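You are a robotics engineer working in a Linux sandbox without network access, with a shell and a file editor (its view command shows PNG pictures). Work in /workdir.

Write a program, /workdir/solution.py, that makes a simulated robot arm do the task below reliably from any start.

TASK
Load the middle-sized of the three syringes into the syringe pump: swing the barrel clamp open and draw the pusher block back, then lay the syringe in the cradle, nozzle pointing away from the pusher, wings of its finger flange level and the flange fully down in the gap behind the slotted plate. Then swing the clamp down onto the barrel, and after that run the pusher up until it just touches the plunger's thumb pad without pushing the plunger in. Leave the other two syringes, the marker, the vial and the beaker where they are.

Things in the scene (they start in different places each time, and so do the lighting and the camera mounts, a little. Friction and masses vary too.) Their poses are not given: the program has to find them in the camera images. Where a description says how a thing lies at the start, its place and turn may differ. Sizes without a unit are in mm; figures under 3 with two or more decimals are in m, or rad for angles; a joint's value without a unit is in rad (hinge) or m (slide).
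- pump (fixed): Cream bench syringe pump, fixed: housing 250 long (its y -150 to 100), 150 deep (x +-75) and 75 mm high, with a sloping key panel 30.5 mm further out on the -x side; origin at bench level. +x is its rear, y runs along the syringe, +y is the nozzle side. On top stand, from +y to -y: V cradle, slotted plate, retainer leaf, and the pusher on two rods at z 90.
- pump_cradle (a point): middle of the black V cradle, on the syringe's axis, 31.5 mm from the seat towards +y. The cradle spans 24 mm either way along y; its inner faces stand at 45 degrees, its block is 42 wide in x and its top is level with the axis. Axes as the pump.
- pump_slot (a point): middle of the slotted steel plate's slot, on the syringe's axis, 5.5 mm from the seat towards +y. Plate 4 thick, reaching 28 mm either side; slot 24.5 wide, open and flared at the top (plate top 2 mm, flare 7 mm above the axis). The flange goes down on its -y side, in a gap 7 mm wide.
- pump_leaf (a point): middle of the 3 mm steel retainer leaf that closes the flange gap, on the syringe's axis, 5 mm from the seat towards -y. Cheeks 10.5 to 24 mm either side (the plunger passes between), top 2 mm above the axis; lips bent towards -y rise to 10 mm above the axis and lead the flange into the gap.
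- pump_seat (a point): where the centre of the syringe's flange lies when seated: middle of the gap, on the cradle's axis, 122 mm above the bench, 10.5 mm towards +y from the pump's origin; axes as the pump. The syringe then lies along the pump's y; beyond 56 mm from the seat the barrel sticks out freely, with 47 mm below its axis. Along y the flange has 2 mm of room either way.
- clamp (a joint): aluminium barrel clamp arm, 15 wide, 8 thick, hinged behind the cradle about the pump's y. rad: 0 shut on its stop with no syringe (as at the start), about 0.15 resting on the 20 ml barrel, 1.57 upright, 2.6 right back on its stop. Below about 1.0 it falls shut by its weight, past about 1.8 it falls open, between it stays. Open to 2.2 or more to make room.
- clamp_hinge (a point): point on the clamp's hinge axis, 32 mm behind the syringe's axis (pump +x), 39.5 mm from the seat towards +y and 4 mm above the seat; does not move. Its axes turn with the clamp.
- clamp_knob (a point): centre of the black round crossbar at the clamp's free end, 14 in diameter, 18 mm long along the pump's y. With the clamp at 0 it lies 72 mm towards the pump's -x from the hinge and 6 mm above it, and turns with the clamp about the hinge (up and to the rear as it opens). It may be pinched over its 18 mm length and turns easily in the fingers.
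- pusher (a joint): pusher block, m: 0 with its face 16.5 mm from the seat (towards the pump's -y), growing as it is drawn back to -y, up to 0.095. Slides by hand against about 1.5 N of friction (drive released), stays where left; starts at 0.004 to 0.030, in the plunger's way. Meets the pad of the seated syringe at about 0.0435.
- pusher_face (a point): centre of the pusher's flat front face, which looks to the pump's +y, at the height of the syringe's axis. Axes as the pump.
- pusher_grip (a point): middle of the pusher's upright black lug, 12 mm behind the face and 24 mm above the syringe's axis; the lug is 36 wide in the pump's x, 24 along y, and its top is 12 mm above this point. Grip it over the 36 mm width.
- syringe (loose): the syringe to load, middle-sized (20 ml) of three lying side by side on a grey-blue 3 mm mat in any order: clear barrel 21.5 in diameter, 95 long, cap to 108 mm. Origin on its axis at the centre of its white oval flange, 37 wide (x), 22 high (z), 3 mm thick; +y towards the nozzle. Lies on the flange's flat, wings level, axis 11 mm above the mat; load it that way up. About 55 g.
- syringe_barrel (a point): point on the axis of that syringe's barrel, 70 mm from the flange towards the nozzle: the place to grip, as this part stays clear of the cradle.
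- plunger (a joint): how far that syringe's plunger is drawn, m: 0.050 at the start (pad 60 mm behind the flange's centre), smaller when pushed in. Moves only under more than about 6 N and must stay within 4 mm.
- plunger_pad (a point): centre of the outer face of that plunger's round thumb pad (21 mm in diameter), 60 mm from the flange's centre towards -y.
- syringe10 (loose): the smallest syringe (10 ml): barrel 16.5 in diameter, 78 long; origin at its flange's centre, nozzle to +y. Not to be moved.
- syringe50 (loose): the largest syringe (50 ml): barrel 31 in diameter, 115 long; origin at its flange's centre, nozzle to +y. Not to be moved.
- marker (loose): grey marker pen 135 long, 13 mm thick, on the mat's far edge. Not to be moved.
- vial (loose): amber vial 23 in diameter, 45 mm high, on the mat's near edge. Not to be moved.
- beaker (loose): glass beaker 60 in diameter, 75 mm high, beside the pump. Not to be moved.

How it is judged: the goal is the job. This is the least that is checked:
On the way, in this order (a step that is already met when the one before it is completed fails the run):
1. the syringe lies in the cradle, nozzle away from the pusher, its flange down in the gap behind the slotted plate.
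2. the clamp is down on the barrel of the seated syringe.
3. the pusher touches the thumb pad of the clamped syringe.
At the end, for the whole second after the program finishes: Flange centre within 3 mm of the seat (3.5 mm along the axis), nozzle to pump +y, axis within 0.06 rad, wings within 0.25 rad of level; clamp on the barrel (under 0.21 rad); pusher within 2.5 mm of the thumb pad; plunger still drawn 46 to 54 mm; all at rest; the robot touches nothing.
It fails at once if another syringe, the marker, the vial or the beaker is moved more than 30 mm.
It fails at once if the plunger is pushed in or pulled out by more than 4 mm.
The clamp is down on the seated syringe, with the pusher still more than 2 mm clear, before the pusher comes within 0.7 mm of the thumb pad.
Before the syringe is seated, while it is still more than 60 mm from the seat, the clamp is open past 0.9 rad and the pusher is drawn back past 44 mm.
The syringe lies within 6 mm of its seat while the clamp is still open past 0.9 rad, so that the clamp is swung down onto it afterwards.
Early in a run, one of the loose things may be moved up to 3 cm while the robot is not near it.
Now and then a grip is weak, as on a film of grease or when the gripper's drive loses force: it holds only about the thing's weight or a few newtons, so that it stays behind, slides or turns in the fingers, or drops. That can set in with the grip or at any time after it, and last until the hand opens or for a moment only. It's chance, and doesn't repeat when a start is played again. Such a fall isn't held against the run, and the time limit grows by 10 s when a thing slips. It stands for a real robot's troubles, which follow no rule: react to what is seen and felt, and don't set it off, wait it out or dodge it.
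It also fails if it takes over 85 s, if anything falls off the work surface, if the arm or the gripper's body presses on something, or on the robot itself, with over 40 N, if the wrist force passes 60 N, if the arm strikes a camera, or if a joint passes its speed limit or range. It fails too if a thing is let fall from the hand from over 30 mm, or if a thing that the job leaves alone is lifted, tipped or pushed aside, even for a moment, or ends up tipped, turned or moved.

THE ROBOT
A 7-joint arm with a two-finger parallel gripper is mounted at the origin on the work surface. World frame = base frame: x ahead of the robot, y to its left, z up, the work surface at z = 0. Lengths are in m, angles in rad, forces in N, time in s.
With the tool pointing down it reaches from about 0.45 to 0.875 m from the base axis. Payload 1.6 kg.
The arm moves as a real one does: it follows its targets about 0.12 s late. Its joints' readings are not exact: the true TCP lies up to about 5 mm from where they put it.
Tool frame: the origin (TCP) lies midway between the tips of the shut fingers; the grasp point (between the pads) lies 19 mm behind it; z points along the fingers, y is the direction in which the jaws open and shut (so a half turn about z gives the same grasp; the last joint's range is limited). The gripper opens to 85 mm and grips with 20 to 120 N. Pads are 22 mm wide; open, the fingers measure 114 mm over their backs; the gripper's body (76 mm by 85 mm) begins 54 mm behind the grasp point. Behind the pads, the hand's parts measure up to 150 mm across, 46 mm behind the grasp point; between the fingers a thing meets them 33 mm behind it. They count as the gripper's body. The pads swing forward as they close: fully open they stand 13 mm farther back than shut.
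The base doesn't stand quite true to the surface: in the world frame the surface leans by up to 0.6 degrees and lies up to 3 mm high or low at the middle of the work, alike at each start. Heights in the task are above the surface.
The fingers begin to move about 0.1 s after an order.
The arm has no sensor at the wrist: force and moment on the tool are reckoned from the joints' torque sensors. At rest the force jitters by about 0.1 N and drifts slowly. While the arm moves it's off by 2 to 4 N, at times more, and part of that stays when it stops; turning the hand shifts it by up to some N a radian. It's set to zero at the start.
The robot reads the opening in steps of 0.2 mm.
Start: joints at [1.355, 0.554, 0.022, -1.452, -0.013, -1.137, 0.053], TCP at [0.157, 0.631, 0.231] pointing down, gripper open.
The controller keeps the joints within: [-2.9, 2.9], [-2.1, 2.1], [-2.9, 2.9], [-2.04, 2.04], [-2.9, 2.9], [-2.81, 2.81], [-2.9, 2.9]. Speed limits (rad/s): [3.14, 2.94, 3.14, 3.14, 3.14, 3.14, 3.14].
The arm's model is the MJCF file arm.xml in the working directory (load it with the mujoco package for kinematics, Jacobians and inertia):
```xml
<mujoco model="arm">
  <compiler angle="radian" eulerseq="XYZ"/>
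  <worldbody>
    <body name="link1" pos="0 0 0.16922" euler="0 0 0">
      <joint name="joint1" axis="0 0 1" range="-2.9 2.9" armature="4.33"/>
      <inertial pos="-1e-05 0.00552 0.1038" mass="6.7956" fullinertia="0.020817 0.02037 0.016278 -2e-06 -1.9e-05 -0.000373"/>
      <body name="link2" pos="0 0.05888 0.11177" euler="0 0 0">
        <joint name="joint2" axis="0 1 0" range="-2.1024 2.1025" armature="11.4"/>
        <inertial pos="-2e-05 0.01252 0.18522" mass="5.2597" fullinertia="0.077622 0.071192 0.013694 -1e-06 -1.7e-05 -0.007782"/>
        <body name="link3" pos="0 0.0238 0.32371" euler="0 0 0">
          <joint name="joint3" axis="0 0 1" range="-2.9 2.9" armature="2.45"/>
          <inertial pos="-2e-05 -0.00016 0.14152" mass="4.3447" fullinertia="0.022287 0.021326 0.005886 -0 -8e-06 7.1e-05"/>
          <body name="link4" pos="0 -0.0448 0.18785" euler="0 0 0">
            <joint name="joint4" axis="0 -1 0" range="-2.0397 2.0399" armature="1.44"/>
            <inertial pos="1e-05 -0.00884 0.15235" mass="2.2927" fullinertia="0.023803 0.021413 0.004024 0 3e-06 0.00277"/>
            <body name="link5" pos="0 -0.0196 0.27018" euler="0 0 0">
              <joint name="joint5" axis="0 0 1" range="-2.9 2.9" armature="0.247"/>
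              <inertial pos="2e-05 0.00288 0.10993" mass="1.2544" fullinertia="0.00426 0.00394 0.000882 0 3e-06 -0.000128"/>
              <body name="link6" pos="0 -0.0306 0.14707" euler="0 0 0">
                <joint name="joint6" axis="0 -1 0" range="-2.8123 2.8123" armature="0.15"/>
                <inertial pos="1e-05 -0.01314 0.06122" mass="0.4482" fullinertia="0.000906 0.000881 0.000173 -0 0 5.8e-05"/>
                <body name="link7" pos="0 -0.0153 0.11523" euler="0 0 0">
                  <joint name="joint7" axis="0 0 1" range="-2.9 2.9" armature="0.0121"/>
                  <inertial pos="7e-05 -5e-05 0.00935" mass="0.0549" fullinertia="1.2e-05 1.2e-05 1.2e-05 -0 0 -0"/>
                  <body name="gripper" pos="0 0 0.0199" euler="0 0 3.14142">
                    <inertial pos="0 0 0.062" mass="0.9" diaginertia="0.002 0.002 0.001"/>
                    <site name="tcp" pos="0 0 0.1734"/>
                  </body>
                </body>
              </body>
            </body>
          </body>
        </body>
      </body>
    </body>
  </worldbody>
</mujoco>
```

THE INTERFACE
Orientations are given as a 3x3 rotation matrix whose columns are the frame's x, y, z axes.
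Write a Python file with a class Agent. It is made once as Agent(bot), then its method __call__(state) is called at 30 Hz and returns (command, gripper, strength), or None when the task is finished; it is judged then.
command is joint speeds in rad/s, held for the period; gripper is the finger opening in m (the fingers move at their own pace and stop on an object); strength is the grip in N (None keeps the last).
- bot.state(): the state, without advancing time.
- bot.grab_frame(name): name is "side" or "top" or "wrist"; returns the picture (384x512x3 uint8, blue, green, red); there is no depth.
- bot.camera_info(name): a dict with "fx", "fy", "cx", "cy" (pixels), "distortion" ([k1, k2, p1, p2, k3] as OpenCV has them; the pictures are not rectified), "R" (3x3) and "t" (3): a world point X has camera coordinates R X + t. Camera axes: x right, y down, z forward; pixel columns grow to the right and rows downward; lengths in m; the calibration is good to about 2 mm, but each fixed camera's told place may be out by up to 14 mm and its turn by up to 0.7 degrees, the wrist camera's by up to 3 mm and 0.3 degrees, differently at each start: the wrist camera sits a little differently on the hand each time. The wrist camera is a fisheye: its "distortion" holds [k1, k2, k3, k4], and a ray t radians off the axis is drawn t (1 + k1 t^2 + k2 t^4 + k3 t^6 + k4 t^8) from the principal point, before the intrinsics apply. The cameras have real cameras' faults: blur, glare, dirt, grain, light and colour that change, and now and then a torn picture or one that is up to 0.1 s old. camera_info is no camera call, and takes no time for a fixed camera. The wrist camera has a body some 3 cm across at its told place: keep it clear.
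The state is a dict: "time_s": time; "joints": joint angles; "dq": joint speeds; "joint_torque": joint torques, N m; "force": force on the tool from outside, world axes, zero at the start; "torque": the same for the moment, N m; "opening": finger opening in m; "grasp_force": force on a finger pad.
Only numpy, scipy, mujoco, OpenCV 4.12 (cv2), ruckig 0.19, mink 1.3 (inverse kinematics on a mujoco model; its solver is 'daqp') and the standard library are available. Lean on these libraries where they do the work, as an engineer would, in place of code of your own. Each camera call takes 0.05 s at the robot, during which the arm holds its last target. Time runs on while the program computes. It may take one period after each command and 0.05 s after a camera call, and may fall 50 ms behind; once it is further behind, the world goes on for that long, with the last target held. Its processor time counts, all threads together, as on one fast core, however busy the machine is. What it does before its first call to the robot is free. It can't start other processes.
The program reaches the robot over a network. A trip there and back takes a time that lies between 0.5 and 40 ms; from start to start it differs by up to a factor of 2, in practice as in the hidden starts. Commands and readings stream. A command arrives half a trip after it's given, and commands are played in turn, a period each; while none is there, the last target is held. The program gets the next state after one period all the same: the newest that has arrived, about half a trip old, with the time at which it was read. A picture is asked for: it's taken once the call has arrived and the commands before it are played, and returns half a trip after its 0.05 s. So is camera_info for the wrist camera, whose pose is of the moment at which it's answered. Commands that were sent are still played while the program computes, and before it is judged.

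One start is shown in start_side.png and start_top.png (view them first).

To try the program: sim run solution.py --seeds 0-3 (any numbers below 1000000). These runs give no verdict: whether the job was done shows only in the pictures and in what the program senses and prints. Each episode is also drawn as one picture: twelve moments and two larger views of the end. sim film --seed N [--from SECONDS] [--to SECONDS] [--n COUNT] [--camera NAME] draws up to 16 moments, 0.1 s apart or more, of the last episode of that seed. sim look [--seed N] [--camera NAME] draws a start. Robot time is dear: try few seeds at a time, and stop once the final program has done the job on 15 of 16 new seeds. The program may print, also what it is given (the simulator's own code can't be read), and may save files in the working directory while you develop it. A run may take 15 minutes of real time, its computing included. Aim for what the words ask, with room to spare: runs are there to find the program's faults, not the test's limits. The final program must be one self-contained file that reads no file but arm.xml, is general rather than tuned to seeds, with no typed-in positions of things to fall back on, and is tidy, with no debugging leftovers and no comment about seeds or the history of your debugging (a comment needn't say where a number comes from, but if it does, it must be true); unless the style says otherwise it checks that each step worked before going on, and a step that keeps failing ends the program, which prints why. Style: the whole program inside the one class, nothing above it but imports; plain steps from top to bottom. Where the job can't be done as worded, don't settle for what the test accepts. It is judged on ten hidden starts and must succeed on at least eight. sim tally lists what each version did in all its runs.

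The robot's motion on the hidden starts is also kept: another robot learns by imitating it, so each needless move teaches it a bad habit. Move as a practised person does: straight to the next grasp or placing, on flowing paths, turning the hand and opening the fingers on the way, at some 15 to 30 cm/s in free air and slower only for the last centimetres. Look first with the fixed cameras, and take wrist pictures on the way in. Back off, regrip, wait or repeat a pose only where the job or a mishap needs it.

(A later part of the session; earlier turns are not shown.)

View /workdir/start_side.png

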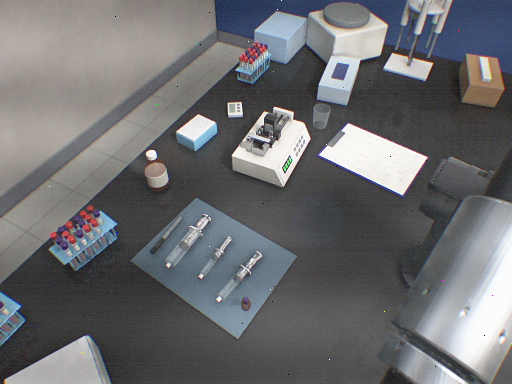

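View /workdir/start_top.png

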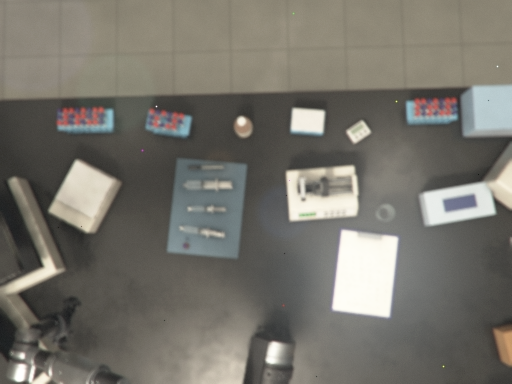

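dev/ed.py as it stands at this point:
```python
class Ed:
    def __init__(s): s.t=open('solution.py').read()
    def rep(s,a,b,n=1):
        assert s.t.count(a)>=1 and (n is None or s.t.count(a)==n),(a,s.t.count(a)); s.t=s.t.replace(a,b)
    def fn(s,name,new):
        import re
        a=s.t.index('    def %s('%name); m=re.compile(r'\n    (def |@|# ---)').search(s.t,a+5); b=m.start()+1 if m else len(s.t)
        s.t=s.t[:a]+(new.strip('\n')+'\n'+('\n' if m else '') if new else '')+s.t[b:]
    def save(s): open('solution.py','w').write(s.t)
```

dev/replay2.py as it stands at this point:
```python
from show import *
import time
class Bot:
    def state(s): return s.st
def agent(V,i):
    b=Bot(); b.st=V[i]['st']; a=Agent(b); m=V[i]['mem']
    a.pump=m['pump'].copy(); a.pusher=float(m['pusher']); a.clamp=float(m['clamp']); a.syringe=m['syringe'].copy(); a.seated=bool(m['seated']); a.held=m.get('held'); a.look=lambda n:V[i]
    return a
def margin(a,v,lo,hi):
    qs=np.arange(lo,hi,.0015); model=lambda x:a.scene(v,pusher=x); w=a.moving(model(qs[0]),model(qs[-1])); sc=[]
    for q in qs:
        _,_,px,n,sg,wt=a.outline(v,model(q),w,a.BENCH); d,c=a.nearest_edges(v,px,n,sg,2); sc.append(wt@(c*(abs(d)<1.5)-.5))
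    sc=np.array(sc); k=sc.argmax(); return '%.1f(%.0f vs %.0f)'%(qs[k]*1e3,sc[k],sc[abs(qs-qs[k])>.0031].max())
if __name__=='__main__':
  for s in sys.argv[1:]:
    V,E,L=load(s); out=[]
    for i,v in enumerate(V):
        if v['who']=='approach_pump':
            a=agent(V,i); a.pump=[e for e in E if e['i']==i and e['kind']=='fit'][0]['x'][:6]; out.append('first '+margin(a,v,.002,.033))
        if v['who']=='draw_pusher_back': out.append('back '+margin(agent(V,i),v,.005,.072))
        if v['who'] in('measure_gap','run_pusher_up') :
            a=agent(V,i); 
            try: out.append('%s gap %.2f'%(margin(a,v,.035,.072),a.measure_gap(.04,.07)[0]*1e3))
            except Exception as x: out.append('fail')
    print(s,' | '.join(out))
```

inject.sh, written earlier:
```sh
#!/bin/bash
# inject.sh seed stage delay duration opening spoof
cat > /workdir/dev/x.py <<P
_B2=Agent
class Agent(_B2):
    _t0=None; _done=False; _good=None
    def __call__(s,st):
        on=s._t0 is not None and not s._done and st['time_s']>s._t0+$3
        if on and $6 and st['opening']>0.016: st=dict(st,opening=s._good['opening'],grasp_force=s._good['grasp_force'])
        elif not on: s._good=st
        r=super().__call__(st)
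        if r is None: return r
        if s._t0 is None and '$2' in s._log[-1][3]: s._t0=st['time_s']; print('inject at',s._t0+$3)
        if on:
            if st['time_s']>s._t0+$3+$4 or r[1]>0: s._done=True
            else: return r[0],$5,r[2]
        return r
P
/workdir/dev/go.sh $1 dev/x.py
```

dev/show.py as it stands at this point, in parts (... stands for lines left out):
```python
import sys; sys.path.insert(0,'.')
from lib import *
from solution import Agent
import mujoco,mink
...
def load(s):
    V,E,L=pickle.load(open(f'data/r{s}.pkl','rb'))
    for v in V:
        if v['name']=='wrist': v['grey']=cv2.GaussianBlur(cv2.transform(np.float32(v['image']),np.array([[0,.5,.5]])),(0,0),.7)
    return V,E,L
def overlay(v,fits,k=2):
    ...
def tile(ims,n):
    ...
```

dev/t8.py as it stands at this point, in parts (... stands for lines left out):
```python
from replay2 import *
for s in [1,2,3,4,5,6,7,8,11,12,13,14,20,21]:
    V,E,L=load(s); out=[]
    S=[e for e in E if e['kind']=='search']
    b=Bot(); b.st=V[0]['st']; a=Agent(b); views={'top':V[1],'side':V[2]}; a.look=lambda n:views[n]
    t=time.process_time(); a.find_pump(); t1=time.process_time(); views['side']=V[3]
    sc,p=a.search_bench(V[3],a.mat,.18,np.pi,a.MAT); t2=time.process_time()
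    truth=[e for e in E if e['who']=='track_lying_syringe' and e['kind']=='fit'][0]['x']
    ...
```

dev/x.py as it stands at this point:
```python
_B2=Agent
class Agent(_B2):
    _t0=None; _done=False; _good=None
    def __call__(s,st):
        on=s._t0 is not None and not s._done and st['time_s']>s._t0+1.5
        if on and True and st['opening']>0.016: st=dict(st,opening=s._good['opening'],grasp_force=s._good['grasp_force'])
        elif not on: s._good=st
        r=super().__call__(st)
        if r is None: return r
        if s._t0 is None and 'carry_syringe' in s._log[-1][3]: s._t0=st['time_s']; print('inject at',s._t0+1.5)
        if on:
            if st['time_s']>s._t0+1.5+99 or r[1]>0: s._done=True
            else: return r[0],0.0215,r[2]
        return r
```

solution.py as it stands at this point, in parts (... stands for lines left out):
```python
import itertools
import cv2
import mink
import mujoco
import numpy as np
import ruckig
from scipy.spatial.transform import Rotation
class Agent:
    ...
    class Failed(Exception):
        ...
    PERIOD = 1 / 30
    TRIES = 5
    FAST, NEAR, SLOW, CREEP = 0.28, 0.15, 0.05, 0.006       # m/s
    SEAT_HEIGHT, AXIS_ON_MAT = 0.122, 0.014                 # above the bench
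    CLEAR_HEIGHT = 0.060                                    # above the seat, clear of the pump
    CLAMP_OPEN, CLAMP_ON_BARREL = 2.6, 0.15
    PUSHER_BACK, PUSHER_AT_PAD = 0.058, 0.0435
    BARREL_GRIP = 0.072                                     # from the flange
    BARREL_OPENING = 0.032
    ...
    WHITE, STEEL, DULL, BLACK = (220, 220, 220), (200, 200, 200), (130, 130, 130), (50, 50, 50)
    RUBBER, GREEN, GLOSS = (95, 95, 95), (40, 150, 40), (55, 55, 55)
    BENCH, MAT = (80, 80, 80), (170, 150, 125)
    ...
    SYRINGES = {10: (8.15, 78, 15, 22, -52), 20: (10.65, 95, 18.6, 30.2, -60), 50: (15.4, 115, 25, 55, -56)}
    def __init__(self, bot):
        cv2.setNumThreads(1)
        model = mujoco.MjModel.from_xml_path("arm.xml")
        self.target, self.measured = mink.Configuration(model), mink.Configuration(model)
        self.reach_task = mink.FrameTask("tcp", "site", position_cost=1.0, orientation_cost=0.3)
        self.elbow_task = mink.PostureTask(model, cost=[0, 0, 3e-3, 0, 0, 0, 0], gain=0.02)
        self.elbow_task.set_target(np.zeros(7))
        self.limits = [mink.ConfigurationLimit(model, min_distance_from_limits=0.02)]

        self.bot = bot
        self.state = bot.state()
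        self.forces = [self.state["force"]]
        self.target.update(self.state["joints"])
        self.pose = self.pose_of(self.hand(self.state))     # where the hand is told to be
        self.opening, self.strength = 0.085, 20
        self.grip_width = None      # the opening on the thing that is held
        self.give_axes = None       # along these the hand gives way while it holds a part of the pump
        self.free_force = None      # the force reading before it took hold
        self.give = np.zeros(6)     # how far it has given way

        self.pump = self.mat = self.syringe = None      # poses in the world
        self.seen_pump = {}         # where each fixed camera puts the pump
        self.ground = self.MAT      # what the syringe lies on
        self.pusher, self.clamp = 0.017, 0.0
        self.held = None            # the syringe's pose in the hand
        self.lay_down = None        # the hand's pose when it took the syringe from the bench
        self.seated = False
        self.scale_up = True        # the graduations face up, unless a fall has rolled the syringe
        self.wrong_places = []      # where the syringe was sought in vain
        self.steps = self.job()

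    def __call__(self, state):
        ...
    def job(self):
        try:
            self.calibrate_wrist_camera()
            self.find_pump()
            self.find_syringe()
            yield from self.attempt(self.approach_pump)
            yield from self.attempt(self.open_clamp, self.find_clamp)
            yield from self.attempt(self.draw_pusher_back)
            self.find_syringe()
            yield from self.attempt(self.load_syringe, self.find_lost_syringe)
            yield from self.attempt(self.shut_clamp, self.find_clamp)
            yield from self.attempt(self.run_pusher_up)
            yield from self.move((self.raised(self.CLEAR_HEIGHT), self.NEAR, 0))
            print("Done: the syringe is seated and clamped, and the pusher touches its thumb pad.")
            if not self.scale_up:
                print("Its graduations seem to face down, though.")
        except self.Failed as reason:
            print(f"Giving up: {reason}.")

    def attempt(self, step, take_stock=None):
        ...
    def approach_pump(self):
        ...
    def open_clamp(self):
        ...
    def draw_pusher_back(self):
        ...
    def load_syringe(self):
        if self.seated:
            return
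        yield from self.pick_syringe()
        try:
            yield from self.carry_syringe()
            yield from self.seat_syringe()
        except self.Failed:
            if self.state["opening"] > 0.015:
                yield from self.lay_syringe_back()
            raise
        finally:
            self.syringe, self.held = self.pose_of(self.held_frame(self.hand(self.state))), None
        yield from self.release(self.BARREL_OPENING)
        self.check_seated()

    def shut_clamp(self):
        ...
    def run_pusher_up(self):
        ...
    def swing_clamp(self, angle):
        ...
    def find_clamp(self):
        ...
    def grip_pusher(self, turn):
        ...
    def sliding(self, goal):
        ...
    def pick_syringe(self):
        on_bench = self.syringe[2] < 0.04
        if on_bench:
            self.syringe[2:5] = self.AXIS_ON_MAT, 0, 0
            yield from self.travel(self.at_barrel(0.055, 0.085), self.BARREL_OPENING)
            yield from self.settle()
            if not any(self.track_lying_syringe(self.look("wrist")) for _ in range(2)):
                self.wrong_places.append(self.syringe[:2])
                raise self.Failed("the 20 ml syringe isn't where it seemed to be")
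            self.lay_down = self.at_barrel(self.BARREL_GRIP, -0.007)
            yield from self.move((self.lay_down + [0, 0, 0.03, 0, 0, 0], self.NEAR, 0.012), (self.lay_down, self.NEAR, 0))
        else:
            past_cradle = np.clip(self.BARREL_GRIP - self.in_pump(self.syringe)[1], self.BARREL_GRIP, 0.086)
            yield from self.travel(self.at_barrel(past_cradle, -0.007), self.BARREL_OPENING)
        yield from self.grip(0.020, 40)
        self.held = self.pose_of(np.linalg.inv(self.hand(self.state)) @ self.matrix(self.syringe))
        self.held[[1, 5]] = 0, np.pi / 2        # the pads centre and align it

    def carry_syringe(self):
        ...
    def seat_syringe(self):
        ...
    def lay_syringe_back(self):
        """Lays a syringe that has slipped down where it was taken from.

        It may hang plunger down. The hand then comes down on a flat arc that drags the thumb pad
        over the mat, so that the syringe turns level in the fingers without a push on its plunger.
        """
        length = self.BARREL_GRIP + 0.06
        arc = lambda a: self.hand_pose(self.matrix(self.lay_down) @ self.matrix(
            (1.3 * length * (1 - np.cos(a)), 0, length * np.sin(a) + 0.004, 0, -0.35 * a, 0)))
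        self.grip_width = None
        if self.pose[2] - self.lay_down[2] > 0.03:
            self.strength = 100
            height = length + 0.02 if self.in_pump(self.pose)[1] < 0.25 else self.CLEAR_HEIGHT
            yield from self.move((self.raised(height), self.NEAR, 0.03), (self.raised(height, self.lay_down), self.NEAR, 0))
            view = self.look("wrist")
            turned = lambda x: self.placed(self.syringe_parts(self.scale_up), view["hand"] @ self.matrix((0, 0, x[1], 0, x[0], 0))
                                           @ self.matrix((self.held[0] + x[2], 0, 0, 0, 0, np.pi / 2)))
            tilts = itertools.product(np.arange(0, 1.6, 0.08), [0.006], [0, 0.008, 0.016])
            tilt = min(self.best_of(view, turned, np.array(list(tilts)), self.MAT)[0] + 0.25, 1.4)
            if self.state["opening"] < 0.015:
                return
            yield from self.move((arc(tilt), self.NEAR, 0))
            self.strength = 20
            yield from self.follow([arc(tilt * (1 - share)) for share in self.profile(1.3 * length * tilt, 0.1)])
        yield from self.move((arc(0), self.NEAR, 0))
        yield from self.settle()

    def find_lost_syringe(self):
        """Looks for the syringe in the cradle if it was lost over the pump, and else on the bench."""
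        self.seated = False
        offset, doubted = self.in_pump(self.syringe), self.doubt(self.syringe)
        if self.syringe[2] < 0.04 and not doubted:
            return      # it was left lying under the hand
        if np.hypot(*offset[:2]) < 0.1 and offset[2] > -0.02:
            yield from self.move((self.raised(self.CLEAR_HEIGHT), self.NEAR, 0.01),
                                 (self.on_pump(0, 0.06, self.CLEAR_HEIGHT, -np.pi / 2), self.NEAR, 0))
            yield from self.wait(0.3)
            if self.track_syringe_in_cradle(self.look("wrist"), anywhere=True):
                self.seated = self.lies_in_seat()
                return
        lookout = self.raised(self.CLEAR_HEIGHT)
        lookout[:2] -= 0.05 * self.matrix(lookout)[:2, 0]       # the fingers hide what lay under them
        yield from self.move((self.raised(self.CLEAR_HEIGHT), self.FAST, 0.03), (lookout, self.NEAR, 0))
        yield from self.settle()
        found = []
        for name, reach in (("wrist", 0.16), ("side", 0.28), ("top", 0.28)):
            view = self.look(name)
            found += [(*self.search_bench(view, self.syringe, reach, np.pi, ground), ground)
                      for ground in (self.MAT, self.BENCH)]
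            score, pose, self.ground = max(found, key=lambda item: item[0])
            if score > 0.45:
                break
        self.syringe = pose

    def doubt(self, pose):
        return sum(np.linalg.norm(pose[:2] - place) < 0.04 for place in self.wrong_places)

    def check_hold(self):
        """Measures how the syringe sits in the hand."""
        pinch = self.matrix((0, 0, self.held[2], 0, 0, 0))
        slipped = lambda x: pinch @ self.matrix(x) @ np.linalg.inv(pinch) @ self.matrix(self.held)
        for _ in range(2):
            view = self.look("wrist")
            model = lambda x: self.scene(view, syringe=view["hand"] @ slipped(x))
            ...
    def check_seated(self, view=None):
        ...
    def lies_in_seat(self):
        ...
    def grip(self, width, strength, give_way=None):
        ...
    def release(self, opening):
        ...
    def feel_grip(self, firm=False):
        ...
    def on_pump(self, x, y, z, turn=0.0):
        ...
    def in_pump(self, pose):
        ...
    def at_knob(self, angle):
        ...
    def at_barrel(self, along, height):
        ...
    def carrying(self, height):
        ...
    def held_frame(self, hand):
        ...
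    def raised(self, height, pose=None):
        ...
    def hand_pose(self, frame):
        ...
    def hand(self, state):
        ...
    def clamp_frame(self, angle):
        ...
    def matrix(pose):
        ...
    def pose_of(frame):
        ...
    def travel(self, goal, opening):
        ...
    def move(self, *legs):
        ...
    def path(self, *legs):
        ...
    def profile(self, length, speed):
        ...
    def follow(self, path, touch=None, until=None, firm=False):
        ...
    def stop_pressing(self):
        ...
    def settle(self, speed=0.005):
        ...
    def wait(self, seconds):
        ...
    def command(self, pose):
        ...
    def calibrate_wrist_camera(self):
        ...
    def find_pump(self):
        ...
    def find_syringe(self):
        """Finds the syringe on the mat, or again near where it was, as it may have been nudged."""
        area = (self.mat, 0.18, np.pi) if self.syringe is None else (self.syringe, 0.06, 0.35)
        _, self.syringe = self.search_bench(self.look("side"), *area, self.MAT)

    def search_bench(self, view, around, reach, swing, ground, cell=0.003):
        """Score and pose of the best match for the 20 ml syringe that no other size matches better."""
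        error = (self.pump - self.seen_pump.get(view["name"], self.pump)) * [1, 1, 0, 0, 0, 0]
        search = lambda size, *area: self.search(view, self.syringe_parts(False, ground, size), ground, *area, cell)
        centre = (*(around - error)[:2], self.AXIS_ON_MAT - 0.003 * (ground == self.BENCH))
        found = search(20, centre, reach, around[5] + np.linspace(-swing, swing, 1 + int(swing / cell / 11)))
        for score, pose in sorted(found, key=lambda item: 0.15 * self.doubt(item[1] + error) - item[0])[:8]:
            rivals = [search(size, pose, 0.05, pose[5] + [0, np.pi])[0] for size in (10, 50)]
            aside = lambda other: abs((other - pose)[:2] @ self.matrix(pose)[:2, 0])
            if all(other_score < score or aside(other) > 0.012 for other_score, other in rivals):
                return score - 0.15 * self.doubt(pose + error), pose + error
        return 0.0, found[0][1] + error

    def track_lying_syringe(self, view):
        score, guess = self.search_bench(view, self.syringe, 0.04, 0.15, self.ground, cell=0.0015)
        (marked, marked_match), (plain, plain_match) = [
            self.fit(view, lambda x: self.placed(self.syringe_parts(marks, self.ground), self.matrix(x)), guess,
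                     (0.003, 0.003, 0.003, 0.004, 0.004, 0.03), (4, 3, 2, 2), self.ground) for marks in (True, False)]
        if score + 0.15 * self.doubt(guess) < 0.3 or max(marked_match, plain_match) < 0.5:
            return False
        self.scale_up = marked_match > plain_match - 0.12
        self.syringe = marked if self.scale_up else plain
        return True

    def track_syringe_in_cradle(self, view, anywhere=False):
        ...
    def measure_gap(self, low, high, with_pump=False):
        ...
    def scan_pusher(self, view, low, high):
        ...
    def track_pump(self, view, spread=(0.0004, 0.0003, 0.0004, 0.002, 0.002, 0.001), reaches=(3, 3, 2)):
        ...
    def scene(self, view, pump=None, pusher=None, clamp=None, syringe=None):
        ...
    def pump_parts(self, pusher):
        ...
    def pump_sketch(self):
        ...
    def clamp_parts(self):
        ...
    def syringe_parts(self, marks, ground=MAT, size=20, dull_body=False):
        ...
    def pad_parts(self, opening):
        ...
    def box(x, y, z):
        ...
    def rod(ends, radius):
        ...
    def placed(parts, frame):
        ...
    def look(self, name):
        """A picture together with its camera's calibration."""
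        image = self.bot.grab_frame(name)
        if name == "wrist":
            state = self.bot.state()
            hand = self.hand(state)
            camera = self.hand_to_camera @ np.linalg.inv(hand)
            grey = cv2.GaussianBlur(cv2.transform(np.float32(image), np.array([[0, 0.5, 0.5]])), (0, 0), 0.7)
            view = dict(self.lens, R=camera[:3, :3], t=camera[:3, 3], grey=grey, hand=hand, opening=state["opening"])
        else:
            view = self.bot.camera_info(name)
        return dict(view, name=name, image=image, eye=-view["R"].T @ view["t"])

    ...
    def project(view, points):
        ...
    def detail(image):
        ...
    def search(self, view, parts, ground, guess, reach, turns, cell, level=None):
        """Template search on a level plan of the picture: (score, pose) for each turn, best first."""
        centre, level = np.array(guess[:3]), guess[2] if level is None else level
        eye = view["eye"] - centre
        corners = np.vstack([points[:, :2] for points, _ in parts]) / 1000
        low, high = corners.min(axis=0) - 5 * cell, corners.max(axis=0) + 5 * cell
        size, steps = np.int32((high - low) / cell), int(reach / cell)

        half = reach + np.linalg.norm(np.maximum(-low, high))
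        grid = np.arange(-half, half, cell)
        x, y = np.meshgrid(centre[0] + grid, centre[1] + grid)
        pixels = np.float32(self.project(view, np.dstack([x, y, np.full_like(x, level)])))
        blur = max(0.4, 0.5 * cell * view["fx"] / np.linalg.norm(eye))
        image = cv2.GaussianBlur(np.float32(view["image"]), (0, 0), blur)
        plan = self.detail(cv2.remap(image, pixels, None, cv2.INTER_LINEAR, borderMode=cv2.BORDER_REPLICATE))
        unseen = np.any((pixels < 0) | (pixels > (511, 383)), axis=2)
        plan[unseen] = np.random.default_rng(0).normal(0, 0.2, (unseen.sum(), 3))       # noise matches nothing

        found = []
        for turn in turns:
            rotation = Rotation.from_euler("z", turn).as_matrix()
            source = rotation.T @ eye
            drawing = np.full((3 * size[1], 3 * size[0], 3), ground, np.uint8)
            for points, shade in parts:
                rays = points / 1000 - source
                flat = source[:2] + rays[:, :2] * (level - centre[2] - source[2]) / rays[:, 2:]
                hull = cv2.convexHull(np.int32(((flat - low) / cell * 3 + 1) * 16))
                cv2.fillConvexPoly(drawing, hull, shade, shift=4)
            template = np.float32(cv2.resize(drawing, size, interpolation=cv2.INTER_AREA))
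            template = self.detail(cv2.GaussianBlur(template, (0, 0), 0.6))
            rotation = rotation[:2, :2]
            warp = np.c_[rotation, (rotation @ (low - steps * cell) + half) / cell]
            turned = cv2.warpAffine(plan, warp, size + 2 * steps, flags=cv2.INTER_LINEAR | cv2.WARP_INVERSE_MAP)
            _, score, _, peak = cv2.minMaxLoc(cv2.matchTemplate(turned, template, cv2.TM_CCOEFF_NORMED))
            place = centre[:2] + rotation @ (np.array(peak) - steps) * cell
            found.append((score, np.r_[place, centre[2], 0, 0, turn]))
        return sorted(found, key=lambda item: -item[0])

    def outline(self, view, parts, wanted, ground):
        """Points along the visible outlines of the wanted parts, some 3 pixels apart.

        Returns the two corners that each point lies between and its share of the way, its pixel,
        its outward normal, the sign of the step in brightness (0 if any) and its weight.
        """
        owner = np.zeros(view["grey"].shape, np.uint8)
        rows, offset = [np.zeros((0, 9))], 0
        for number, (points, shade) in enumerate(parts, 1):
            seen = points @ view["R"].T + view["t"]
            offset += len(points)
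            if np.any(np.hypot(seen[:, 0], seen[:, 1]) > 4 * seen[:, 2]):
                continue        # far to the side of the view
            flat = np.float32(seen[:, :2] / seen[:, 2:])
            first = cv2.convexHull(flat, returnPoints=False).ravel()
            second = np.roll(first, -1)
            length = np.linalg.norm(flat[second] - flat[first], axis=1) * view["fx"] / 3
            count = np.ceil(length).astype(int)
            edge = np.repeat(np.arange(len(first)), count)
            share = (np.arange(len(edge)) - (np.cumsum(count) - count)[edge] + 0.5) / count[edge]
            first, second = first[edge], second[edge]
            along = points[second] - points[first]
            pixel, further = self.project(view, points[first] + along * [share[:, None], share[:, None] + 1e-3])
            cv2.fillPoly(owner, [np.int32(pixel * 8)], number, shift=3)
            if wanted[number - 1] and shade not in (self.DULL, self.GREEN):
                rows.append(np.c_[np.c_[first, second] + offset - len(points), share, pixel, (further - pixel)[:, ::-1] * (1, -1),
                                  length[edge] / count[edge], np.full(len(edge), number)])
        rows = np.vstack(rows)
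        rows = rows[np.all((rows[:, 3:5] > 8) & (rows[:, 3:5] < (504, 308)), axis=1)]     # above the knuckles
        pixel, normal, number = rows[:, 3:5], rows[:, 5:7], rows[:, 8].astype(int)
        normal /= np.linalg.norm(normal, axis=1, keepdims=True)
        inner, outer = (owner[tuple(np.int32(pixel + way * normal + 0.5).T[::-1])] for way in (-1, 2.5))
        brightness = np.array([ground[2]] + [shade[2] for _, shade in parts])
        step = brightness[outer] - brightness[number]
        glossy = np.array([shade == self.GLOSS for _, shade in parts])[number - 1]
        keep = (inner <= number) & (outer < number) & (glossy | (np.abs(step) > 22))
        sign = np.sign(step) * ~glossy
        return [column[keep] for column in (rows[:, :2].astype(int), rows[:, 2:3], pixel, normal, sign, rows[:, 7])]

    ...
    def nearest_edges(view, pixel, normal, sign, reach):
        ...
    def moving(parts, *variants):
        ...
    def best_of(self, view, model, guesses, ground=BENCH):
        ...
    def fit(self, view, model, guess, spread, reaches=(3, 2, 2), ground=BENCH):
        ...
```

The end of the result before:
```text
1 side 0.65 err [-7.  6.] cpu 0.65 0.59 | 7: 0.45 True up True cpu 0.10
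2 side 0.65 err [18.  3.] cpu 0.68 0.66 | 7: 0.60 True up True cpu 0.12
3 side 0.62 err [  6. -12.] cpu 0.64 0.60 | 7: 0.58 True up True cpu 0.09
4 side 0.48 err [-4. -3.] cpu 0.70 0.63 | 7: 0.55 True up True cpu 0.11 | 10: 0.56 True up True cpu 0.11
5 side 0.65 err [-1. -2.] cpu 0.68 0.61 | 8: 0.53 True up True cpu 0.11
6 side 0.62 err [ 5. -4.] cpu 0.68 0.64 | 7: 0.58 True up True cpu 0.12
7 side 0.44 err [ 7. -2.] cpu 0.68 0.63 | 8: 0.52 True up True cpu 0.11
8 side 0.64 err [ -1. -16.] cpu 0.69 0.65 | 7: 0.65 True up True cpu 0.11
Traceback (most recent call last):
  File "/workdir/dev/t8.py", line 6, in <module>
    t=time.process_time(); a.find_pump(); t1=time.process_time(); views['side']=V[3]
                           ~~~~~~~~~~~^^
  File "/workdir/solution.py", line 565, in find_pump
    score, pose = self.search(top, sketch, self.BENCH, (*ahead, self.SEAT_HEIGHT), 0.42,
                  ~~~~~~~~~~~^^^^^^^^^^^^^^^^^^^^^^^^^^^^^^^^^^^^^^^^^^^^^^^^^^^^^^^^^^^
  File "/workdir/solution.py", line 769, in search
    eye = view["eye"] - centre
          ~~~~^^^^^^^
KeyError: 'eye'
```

```bash
cd /workdir && sed -i "s/^        if v\['name'\]=='wrist': v\['grey'\]/        v['eye']=-v['R'].T@v['t']\n&/" dev/show.py && sed -i 's/for s in \[1,2,3,4,5,6,7,8,11/for s in [11/' dev/t8.py && python dev/t8.py
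```

```text
Traceback (most recent call last):
  File "/workdir/dev/t8.py", line 8, in <module>
    truth=[e for e in E if e['who']=='track_lying_syringe' and e['kind']=='fit'][0]['x']
          ~~~~~~~~~~~~~~~~~~~~~~~~~~~~~~~~~~~~~~~~~~~~~~~~~~~~~~~~~~~~~~~~~~~~~~^^^
IndexError: list index out of range
```

```bash
cd /workdir && sed -i "s/truth=\[e for e in E if e\['who'\]=='track_lying_syringe' and/truth=[e for e in E if 'syringe' in e['who'] and/" dev/t8.py && python dev/t8.py; python - <<'E'
import sys; sys.path.insert(0,'dev')
from show import *
V,E,L=load(11); print([(e['i'],e['who'],e['kind']) for e in E])
E
```

```text
11 side 0.66 err [ 2. -8.] cpu 0.75 0.68
12 side 0.65 err [11.  8.] cpu 0.79 0.78
13 side 0.52 err [10.  3.] cpu 0.84 0.77
14 side 0.63 err [7. 3.] cpu 0.86 0.79
20 side 0.64 err [  3. -12.] cpu 0.75 0.68 | 7: 0.53 True up True cpu 0.12 | 10: 0.47 True up True cpu 0.11
21 side 0.42 err [6. 1.] cpu 0.67 0.68 | 7: 0.55 True up True cpu 0.11 | 12: 0.07 False up True cpu 0.11 | 13: 0.07 False up True cpu 0.11 | 16: 0.10 False up True cpu 0.46 | 17: 0.17 False up True cpu 0.36 | 18: 0.17 False up True cpu 0.35
14 (170, 150, 125) 0.34 [ 0.551  0.152  0.014  0.     0.    -0.52 ] cpu 0.99
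14 (80, 80, 80) 0.41 [ 0.552  0.148  0.011  0.     0.    -0.52 ] cpu 0.98
15 (170, 150, 125) 0.00 [0.574 0.32  0.014 0.    0.    0.141] cpu 0.72
15 (80, 80, 80) 0.36 [0.616 0.392 0.011 0.    0.    3.118] cpu 0.59
[(0, 'calibrate_wrist_camera', 'fit'), (1, 'find_pump', 'search'), (1, 'find_pump', 'search'), (2, 'find_pump', 'search'), (3, 'find_mat', 'search'), (4, 'find_syringe', 'search'), (5, 'approach_pump', 'search'), (5, 'track_pump', 'fit'), (6, 'track_pump', 'fit'), (7, 'track_pump', 'fit'), (8, 'find_syringe', 'search'), (9, 'load_syringe', 'search'), (9, 'load_syringe', 'fit'), (10, 'track_held', 'fit'), (11, 'track_pump', 'fit'), (11, 'track_held', 'fit'), (12, 'track_pump', 'fit'), (13, 'track_pump', 'fit'), (14, 'track_pump', 'fit'), (15, 'track_pump', 'fit')]
```

```bash
cd /workdir && python - <<'E'
import sys; sys.path.insert(0,'dev')
from ed import Ed
e=Ed()
e.rep('''(pixels > (511, 383)), axis=2)''','''(pixels > view["corner"]), axis=2)''')
e.rep('''            view = dict(self.lens, R=camera[:3, :3], t=camera[:3, 3], grey=grey, hand=hand, opening=state["opening"])
        else:
            view = self.bot.camera_info(name)
''','''            view = dict(self.lens, R=camera[:3, :3], t=camera[:3, 3], grey=grey, hand=hand, opening=state["opening"],
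                        corner=(511, 316))      # the knuckles fill the rows below
        else:
            view = dict(self.bot.camera_info(name), corner=(511, 383))
''')
e.rep('''(rows[:, 3:5] < (504, 308)), axis=1)]     # above the knuckles''','''(rows[:, 3:5] + 8 < view["corner"]), axis=1)]''')
e.save()
E
sed -i "s/^        v\['eye'\]=.*/&; v['corner']=(511,316 if v['name']=='wrist' else 383)/" dev/show.py
cat > dev/t9.py <<'E'
from replay2 import *
for s in [1,2,3,4,5,6,7,8,20,21]:
    V,E,L=load(s); v=V[4]; a=agent(V,4); e=[e for e in E if e['i']==4 and e['kind']=='search'][0]
    sc,p=a.search(v,a.pump_sketch(),a.BENCH,a.pump,.045,a.pump[5]+np.linspace(-.08,.08,7),.003)[0]
    print(s,'%.2f %.2f'%(sc,e['match']),((p-e['x'])*1e3).round())
E
python dev/t9.py; python dev/t8.py | tail -4; dev/inject.sh 22 carry_syringe 1.9 0.35 0.027 True
```

```text
1 0.60 0.60 [0. 0. 0. 0. 0. 0.]
2 0.54 0.53 [0. 0. 0. 0. 0. 0.]
3 0.54 0.54 [0. 0. 0. 0. 0. 0.]
4 0.56 0.56 [0. 0. 0. 0. 0. 0.]
5 0.59 0.59 [0. 0. 0. 0. 0. 0.]
6 0.55 0.55 [0. 0. 0. 0. 0. 0.]
7 0.61 0.61 [0. 0. 0. 0. 0. 0.]
8 0.54 0.54 [0. 0. 0. 0. 0. 0.]
20 0.51 0.51 [0. 0. 0. 0. 0. 0.]
21 0.58 0.58 [0. 0. 0. 0. 0. 0.]
14 (170, 150, 125) 0.34 [ 0.551  0.152  0.014  0.     0.    -0.52 ] cpu 1.04
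14 (80, 80, 80) 0.41 [ 0.552  0.148  0.011  0.     0.    -0.52 ] cpu 0.89
15 (170, 150, 125) 0.00 [0.574 0.32  0.014 0.    0.    0.141] cpu 0.64
15 (80, 80, 80) 0.36 [0.616 0.392 0.011 0.    0.    3.118] cpu 0.54
seed 22: stopped at 41.78 s: the force at the wrist passed 60 N (41.78 s, 10.47 s of it while the program computed)
  peaks: {'wrist_N': 97.02, 'joint_speed': 0.83}
  printed:
    inject at 18.075
    22.3 s, load syringe: the grip has gone weak.
    28.9 s, load syringe: the 20 ml syringe isn't where it seemed to be.
    35.5 s, load syringe: the 20 ml syringe isn't where it seemed to be.
seed 22 drawn, picture: /workdir/pics/film_30_22.png
1 run
```

View /workdir/pics/film_30_22.png

```bash
cd /workdir && sim film --seed 22 --from 17.8 --to 23.5 --n 16; ls data/r22.pkl
```

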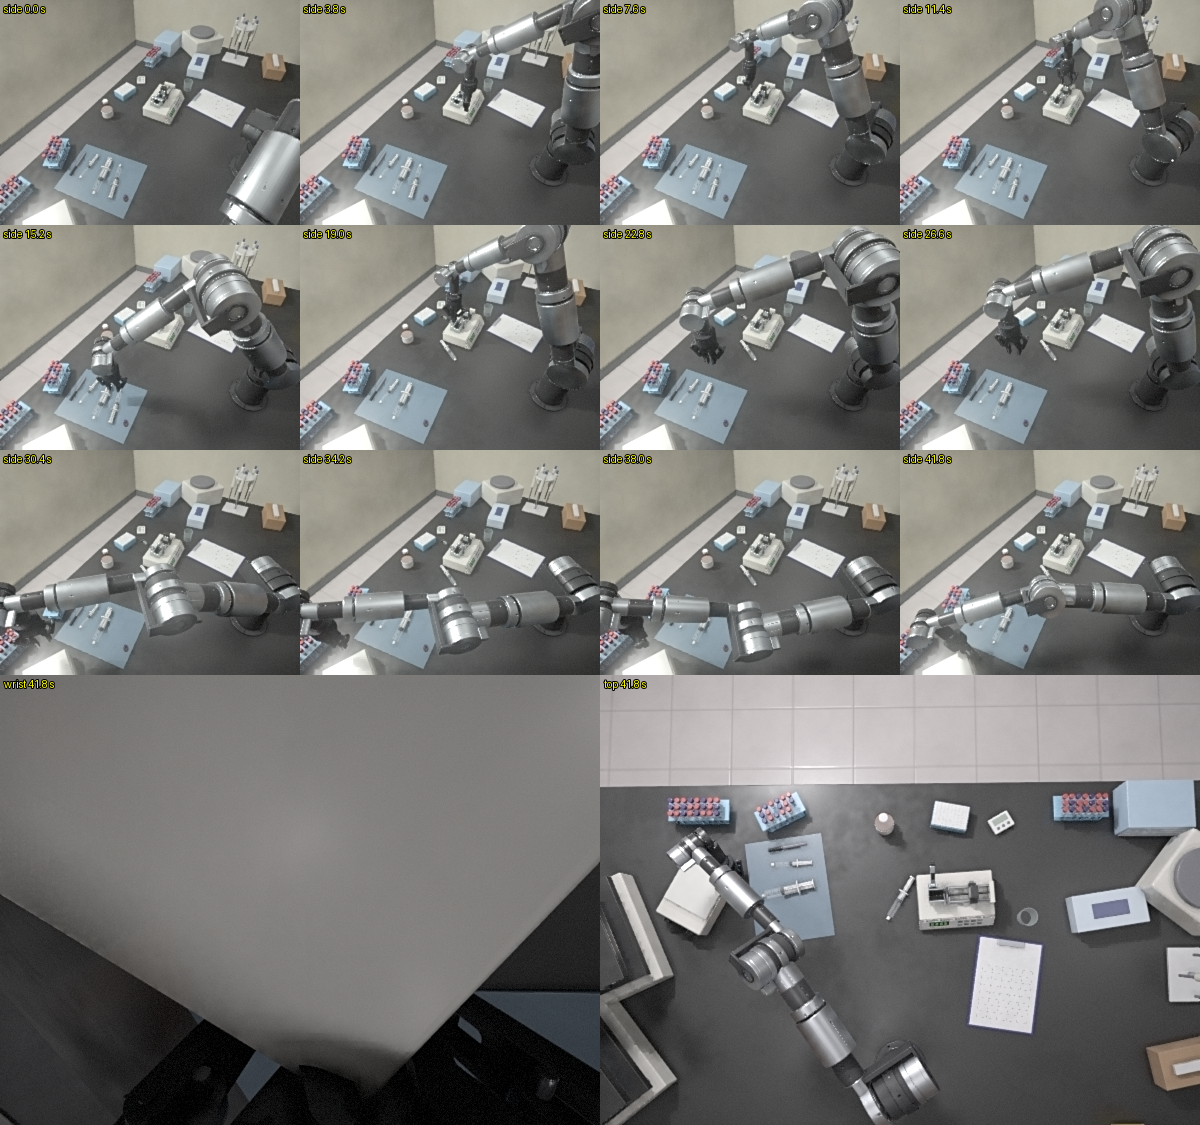

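```text
picture: /workdir/pics/part_3_22.png
ls: cannot access 'data/r22.pkl': No such file or directory
```

```bash
cd /workdir && cat > dev/e6.py <<'E'
import sys; sys.path.insert(0,'dev')
from ed import Ed
e=Ed()
e.rep('''        self.wrong_places = []      # where the syringe was sought in vain
''','''        self.last_place = None      # where the syringe was last seen or felt
        self.wrong_places = []      # where it was sought in vain
''')
e.rep('''            if self.state["opening"] > 0.015:
                yield from self.lay_syringe_back()
            raise
        finally:
            self.syringe, self.held = self.pose_of(self.held_frame(self.hand(self.state))), None
''','''            yield from self.lay_syringe_back()
            raise
        finally:
            self.syringe = self.last_place = self.pose_of(self.held_frame(self.hand(self.state)))
            self.held = None
''')
e.rep('''            self.syringe[2:5] = self.AXIS_ON_MAT, 0, 0
''','''            self.syringe = np.r_[self.syringe[:2], self.AXIS_ON_MAT, 0, 0, self.syringe[5]]
''')
e.rep("self.wrong_places.append(self.syringe[:2])","self.wrong_places.append(self.syringe)")
e.rep('''        self.grip_width = None
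        if self.pose[2] - self.lay_down[2] > 0.03:
''','''        yield from self.wait(0.2)
        if self.state["opening"] < 0.017:
            return      # it has dropped
        self.grip_width = 0.017
        if self.pose[2] - self.lay_down[2] > 0.03:
''')
e.rep('''            if self.state["opening"] < 0.015:
                return
            yield from self.move((arc(tilt)''','''            yield from self.move((arc(tilt)''')
e.fn('find_lost_syringe','''
    def find_lost_syringe(self):
        """Looks for the syringe in the cradle if it was lost over the pump, and else on the bench."""
        self.seated = False
        offset = self.in_pump(self.syringe)
        if self.syringe[2] < 0.04 and not self.doubt(self.syringe):
            return      # it was left lying under the hand
        if np.hypot(*offset[:2]) < 0.1 and offset[2] > -0.02:
            yield from self.travel(self.on_pump(0, 0.06, self.CLEAR_HEIGHT, -np.pi / 2), self.BARREL_OPENING)
            yield from self.wait(0.3)
            if self.track_syringe_in_cradle(self.look("wrist"), anywhere=True):
                self.seated = self.lies_in_seat()
                return
        overhead = self.hand_pose(self.matrix(self.last_place) @ self.matrix((0, 0.11, 0, 0, 0, -np.pi / 2)))
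        aside = (self.mat if np.linalg.norm(offset[:2]) < 0.2 else self.pump)[:2]      # out of the cameras' way
        for place in (overhead[:2], aside):
            lookout = self.hand_pose(self.matrix((*place, self.pump[2] + self.CLEAR_HEIGHT, 0, 0, self.pose[5])))
            yield from self.travel(lookout, self.BARREL_OPENING)
            yield from self.settle()
            for view, ground in itertools.product(map(self.look, ("wrist", "top", "side")), (self.BENCH, self.MAT)):
                score, pose = self.search_bench(view, self.last_place, 0.2, np.pi, ground)
                if score - 0.1 * self.doubt(pose) > 0.42 and 0.35 < np.hypot(*pose[:2]) < 0.87:
                    self.syringe, self.ground = pose, ground
                    return
        raise self.Failed("no camera shows the syringe")
''')
e.fn('doubt','''
    def doubt(self, pose):
        return sum(np.linalg.norm((pose - place)[:2]) < 0.03 and np.cos(pose[5] - place[5]) > 0.95
                   for place in self.wrong_places)
''')
e.rep('''        _, self.syringe = self.search_bench(self.look("side"), *area, self.MAT)
''','''        self.syringe = self.last_place = self.search_bench(self.look("side"), *area, self.MAT)[1]
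''')
e.rep("key=lambda item: 0.15 * self.doubt(item[1] + error) - item[0])","key=lambda item: 0.1 * self.doubt(item[1] + error) - item[0])")
e.rep("return score - 0.15 * self.doubt(pose + error), pose + error","return score, pose + error")
e.rep("if score + 0.15 * self.doubt(guess) < 0.3 or","if score < 0.3 or")
e.save()
s=open('dev/mkrun.py').read()
s=s.replace("""        return v
    def fit""","""        if s._v[-1]['time']>22 and getattr(s,'_dump',0): _pk.dump((s._v,s._ev,s._log),open('data/rlast.pkl','wb'))
        return v
    def fit""")
open('dev/mkrun.py','w').write(s)
E
python dev/e6.py; sed -i 's/_t0=None; _done=False/_dump=1; _t0=None; _done=False/' dev/inject.sh; dev/inject.sh 22 carry_syringe 1.8 0.3 0.027 True; python dev/show.py 22 | tail -32
```

```text
seed 22: ran (39.06 s, 2.59 s of it while the program computed)
  peaks: {'wrist_N': 14.15, 'joint_speed': 0.68}
  printed:
    inject at 17.9417
    18.6 s, load syringe: the grip has gone weak.
    Done: the syringe is seated and clamped, and the pusher touches its thumb pad.
seed 22 drawn, picture: /workdir/pics/film_31_22.png
1 run
7 14.8 <genexpr> search <lambda> [  523.1   393.5    14.      0.      0.  -2793.7] 0.16 cpu 0.020
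7 14.8 <genexpr> search <lambda> [  532.2   355.3    14.      0.      0.  -2793.7] 0.15 cpu 0.032
7 14.8 <genexpr> fit track_lying_syringe [  519.1   393.3    13.6     0.2    -0.1 -2794.8] 0.84 cpu 0.028
7 14.8 <genexpr> fit track_lying_syringe [  519.2   393.2    13.6     0.1     0.  -2794.8] 0.82 cpu 0.016
8 16.6 check_hold fit check_hold [-0.4  0.2 -0.2 -0.5  8.5  4. ] 0.88 cpu 0.041
9 20.2 find_lost_syringe best track_syringe_in_cradle [ 0. -8.  0. -0.  0.  0.] 0.00 cpu 1.257
9 20.2 find_lost_syringe fit track_syringe_in_cradle [ 0.  -8.1 -1.1 -4.  11.  -0.3] 0.19 cpu 0.032
10 22.0 find_lost_syringe search <lambda> [609.2 -20.2  11.    0.    0.  967.4] 0.61 cpu 0.690
10 22.0 find_lost_syringe search <lambda> [594.4  -9.9  11.    0.    0.  967.4] 0.43 cpu 0.012
10 22.0 find_lost_syringe search <lambda> [582.1  -1.4  11.    0.    0.  967.4] 0.31 cpu 0.015
13 23.8 <genexpr> search <lambda> [607.1 -20.5  11.    0.    0.  950.8] 0.60 cpu 0.056
13 23.8 <genexpr> search <lambda> [595.5  -8.5  11.    0.    0.  950.8] 0.31 cpu 0.024
13 23.8 <genexpr> search <lambda> [570.5   5.6  11.    0.    0.  950.8] 0.21 cpu 0.032
13 23.8 <genexpr> fit track_lying_syringe [607.4 -20.8  12.2  -0.7  -1.1 936.5] 0.92 cpu 0.028
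13 23.8 <genexpr> fit track_lying_syringe [607.4 -20.8  12.   -0.4  -0.7 936.4] 0.93 cpu 0.016
14 25.6 check_hold fit check_hold [-0.3  0.1 -0.3 -0.6 -2.1 -6.8] 0.89 cpu 0.032
15 27.3 check_hold fit check_hold [-0.5 -0.1 -0.2  2.6 20.4 -0.3] 0.84 cpu 0.041
16 28.4 check_seated best track_syringe_in_cradle [ 0. -1.  0.  0.  0.  0.] 0.00 cpu 0.072
16 28.4 check_seated fit track_syringe_in_cradle [ 0.6 -0.7 -1.5 12.  68.1 -8.7] 0.83 cpu 0.040
17 32.6 shut_clamp fit track_pump [ 568.8 -149.   123.6   -3.3    1.3   75.2   58.7] 0.85 cpu 0.045
17 32.6 shut_clamp fit shut_clamp [143.5] 0.82 cpu 0.028
17 32.6 shut_clamp best track_syringe_in_cradle [0. 0. 0. 0. 0. 0.] 0.00 cpu 0.063
17 32.6 shut_clamp fit track_syringe_in_cradle [-0.  -0.5  0.3 -6.1 44.1 -0.9] 0.80 cpu 0.032
18 35.1 measure_gap best scan_pusher [60.2] 0.00 cpu 0.084
18 35.1 measure_gap fit track_pump [ 567.2 -149.   123.4   -2.8    5.9   74.8   60. ] 0.86 cpu 0.044
18 35.1 measure_gap fit measure_gap [60.] 0.74 cpu 0.028
18 35.1 measure_gap best measure_gap [ 0. -1.] 0.00 cpu 0.056
18 35.1 measure_gap fit measure_gap [-0.  -1.1] 0.77 cpu 0.028
19 36.7 measure_gap best scan_pusher [43.1] 0.00 cpu 0.112
19 36.7 measure_gap fit measure_gap [43.4] 0.72 cpu 0.024
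19 36.7 measure_gap best measure_gap [0. 0.] 0.00 cpu 0.056
19 36.7 measure_gap fit measure_gap [-0.  -0.2] 0.70 cpu 0.024
```

View /workdir/pics/film_31_22.png

```bash
cd /workdir && python - <<'E'
import sys; sys.path.insert(0,'dev')
from show import *
V,E,L=load(22)
ims=[cv2.resize(V[i]['image'],None,fx=1.5,fy=1.5) for i in (7,10,13,19)]
cv2.imwrite('data/m.png',tile(ims,2))
E
```

View /workdir/data/m.png

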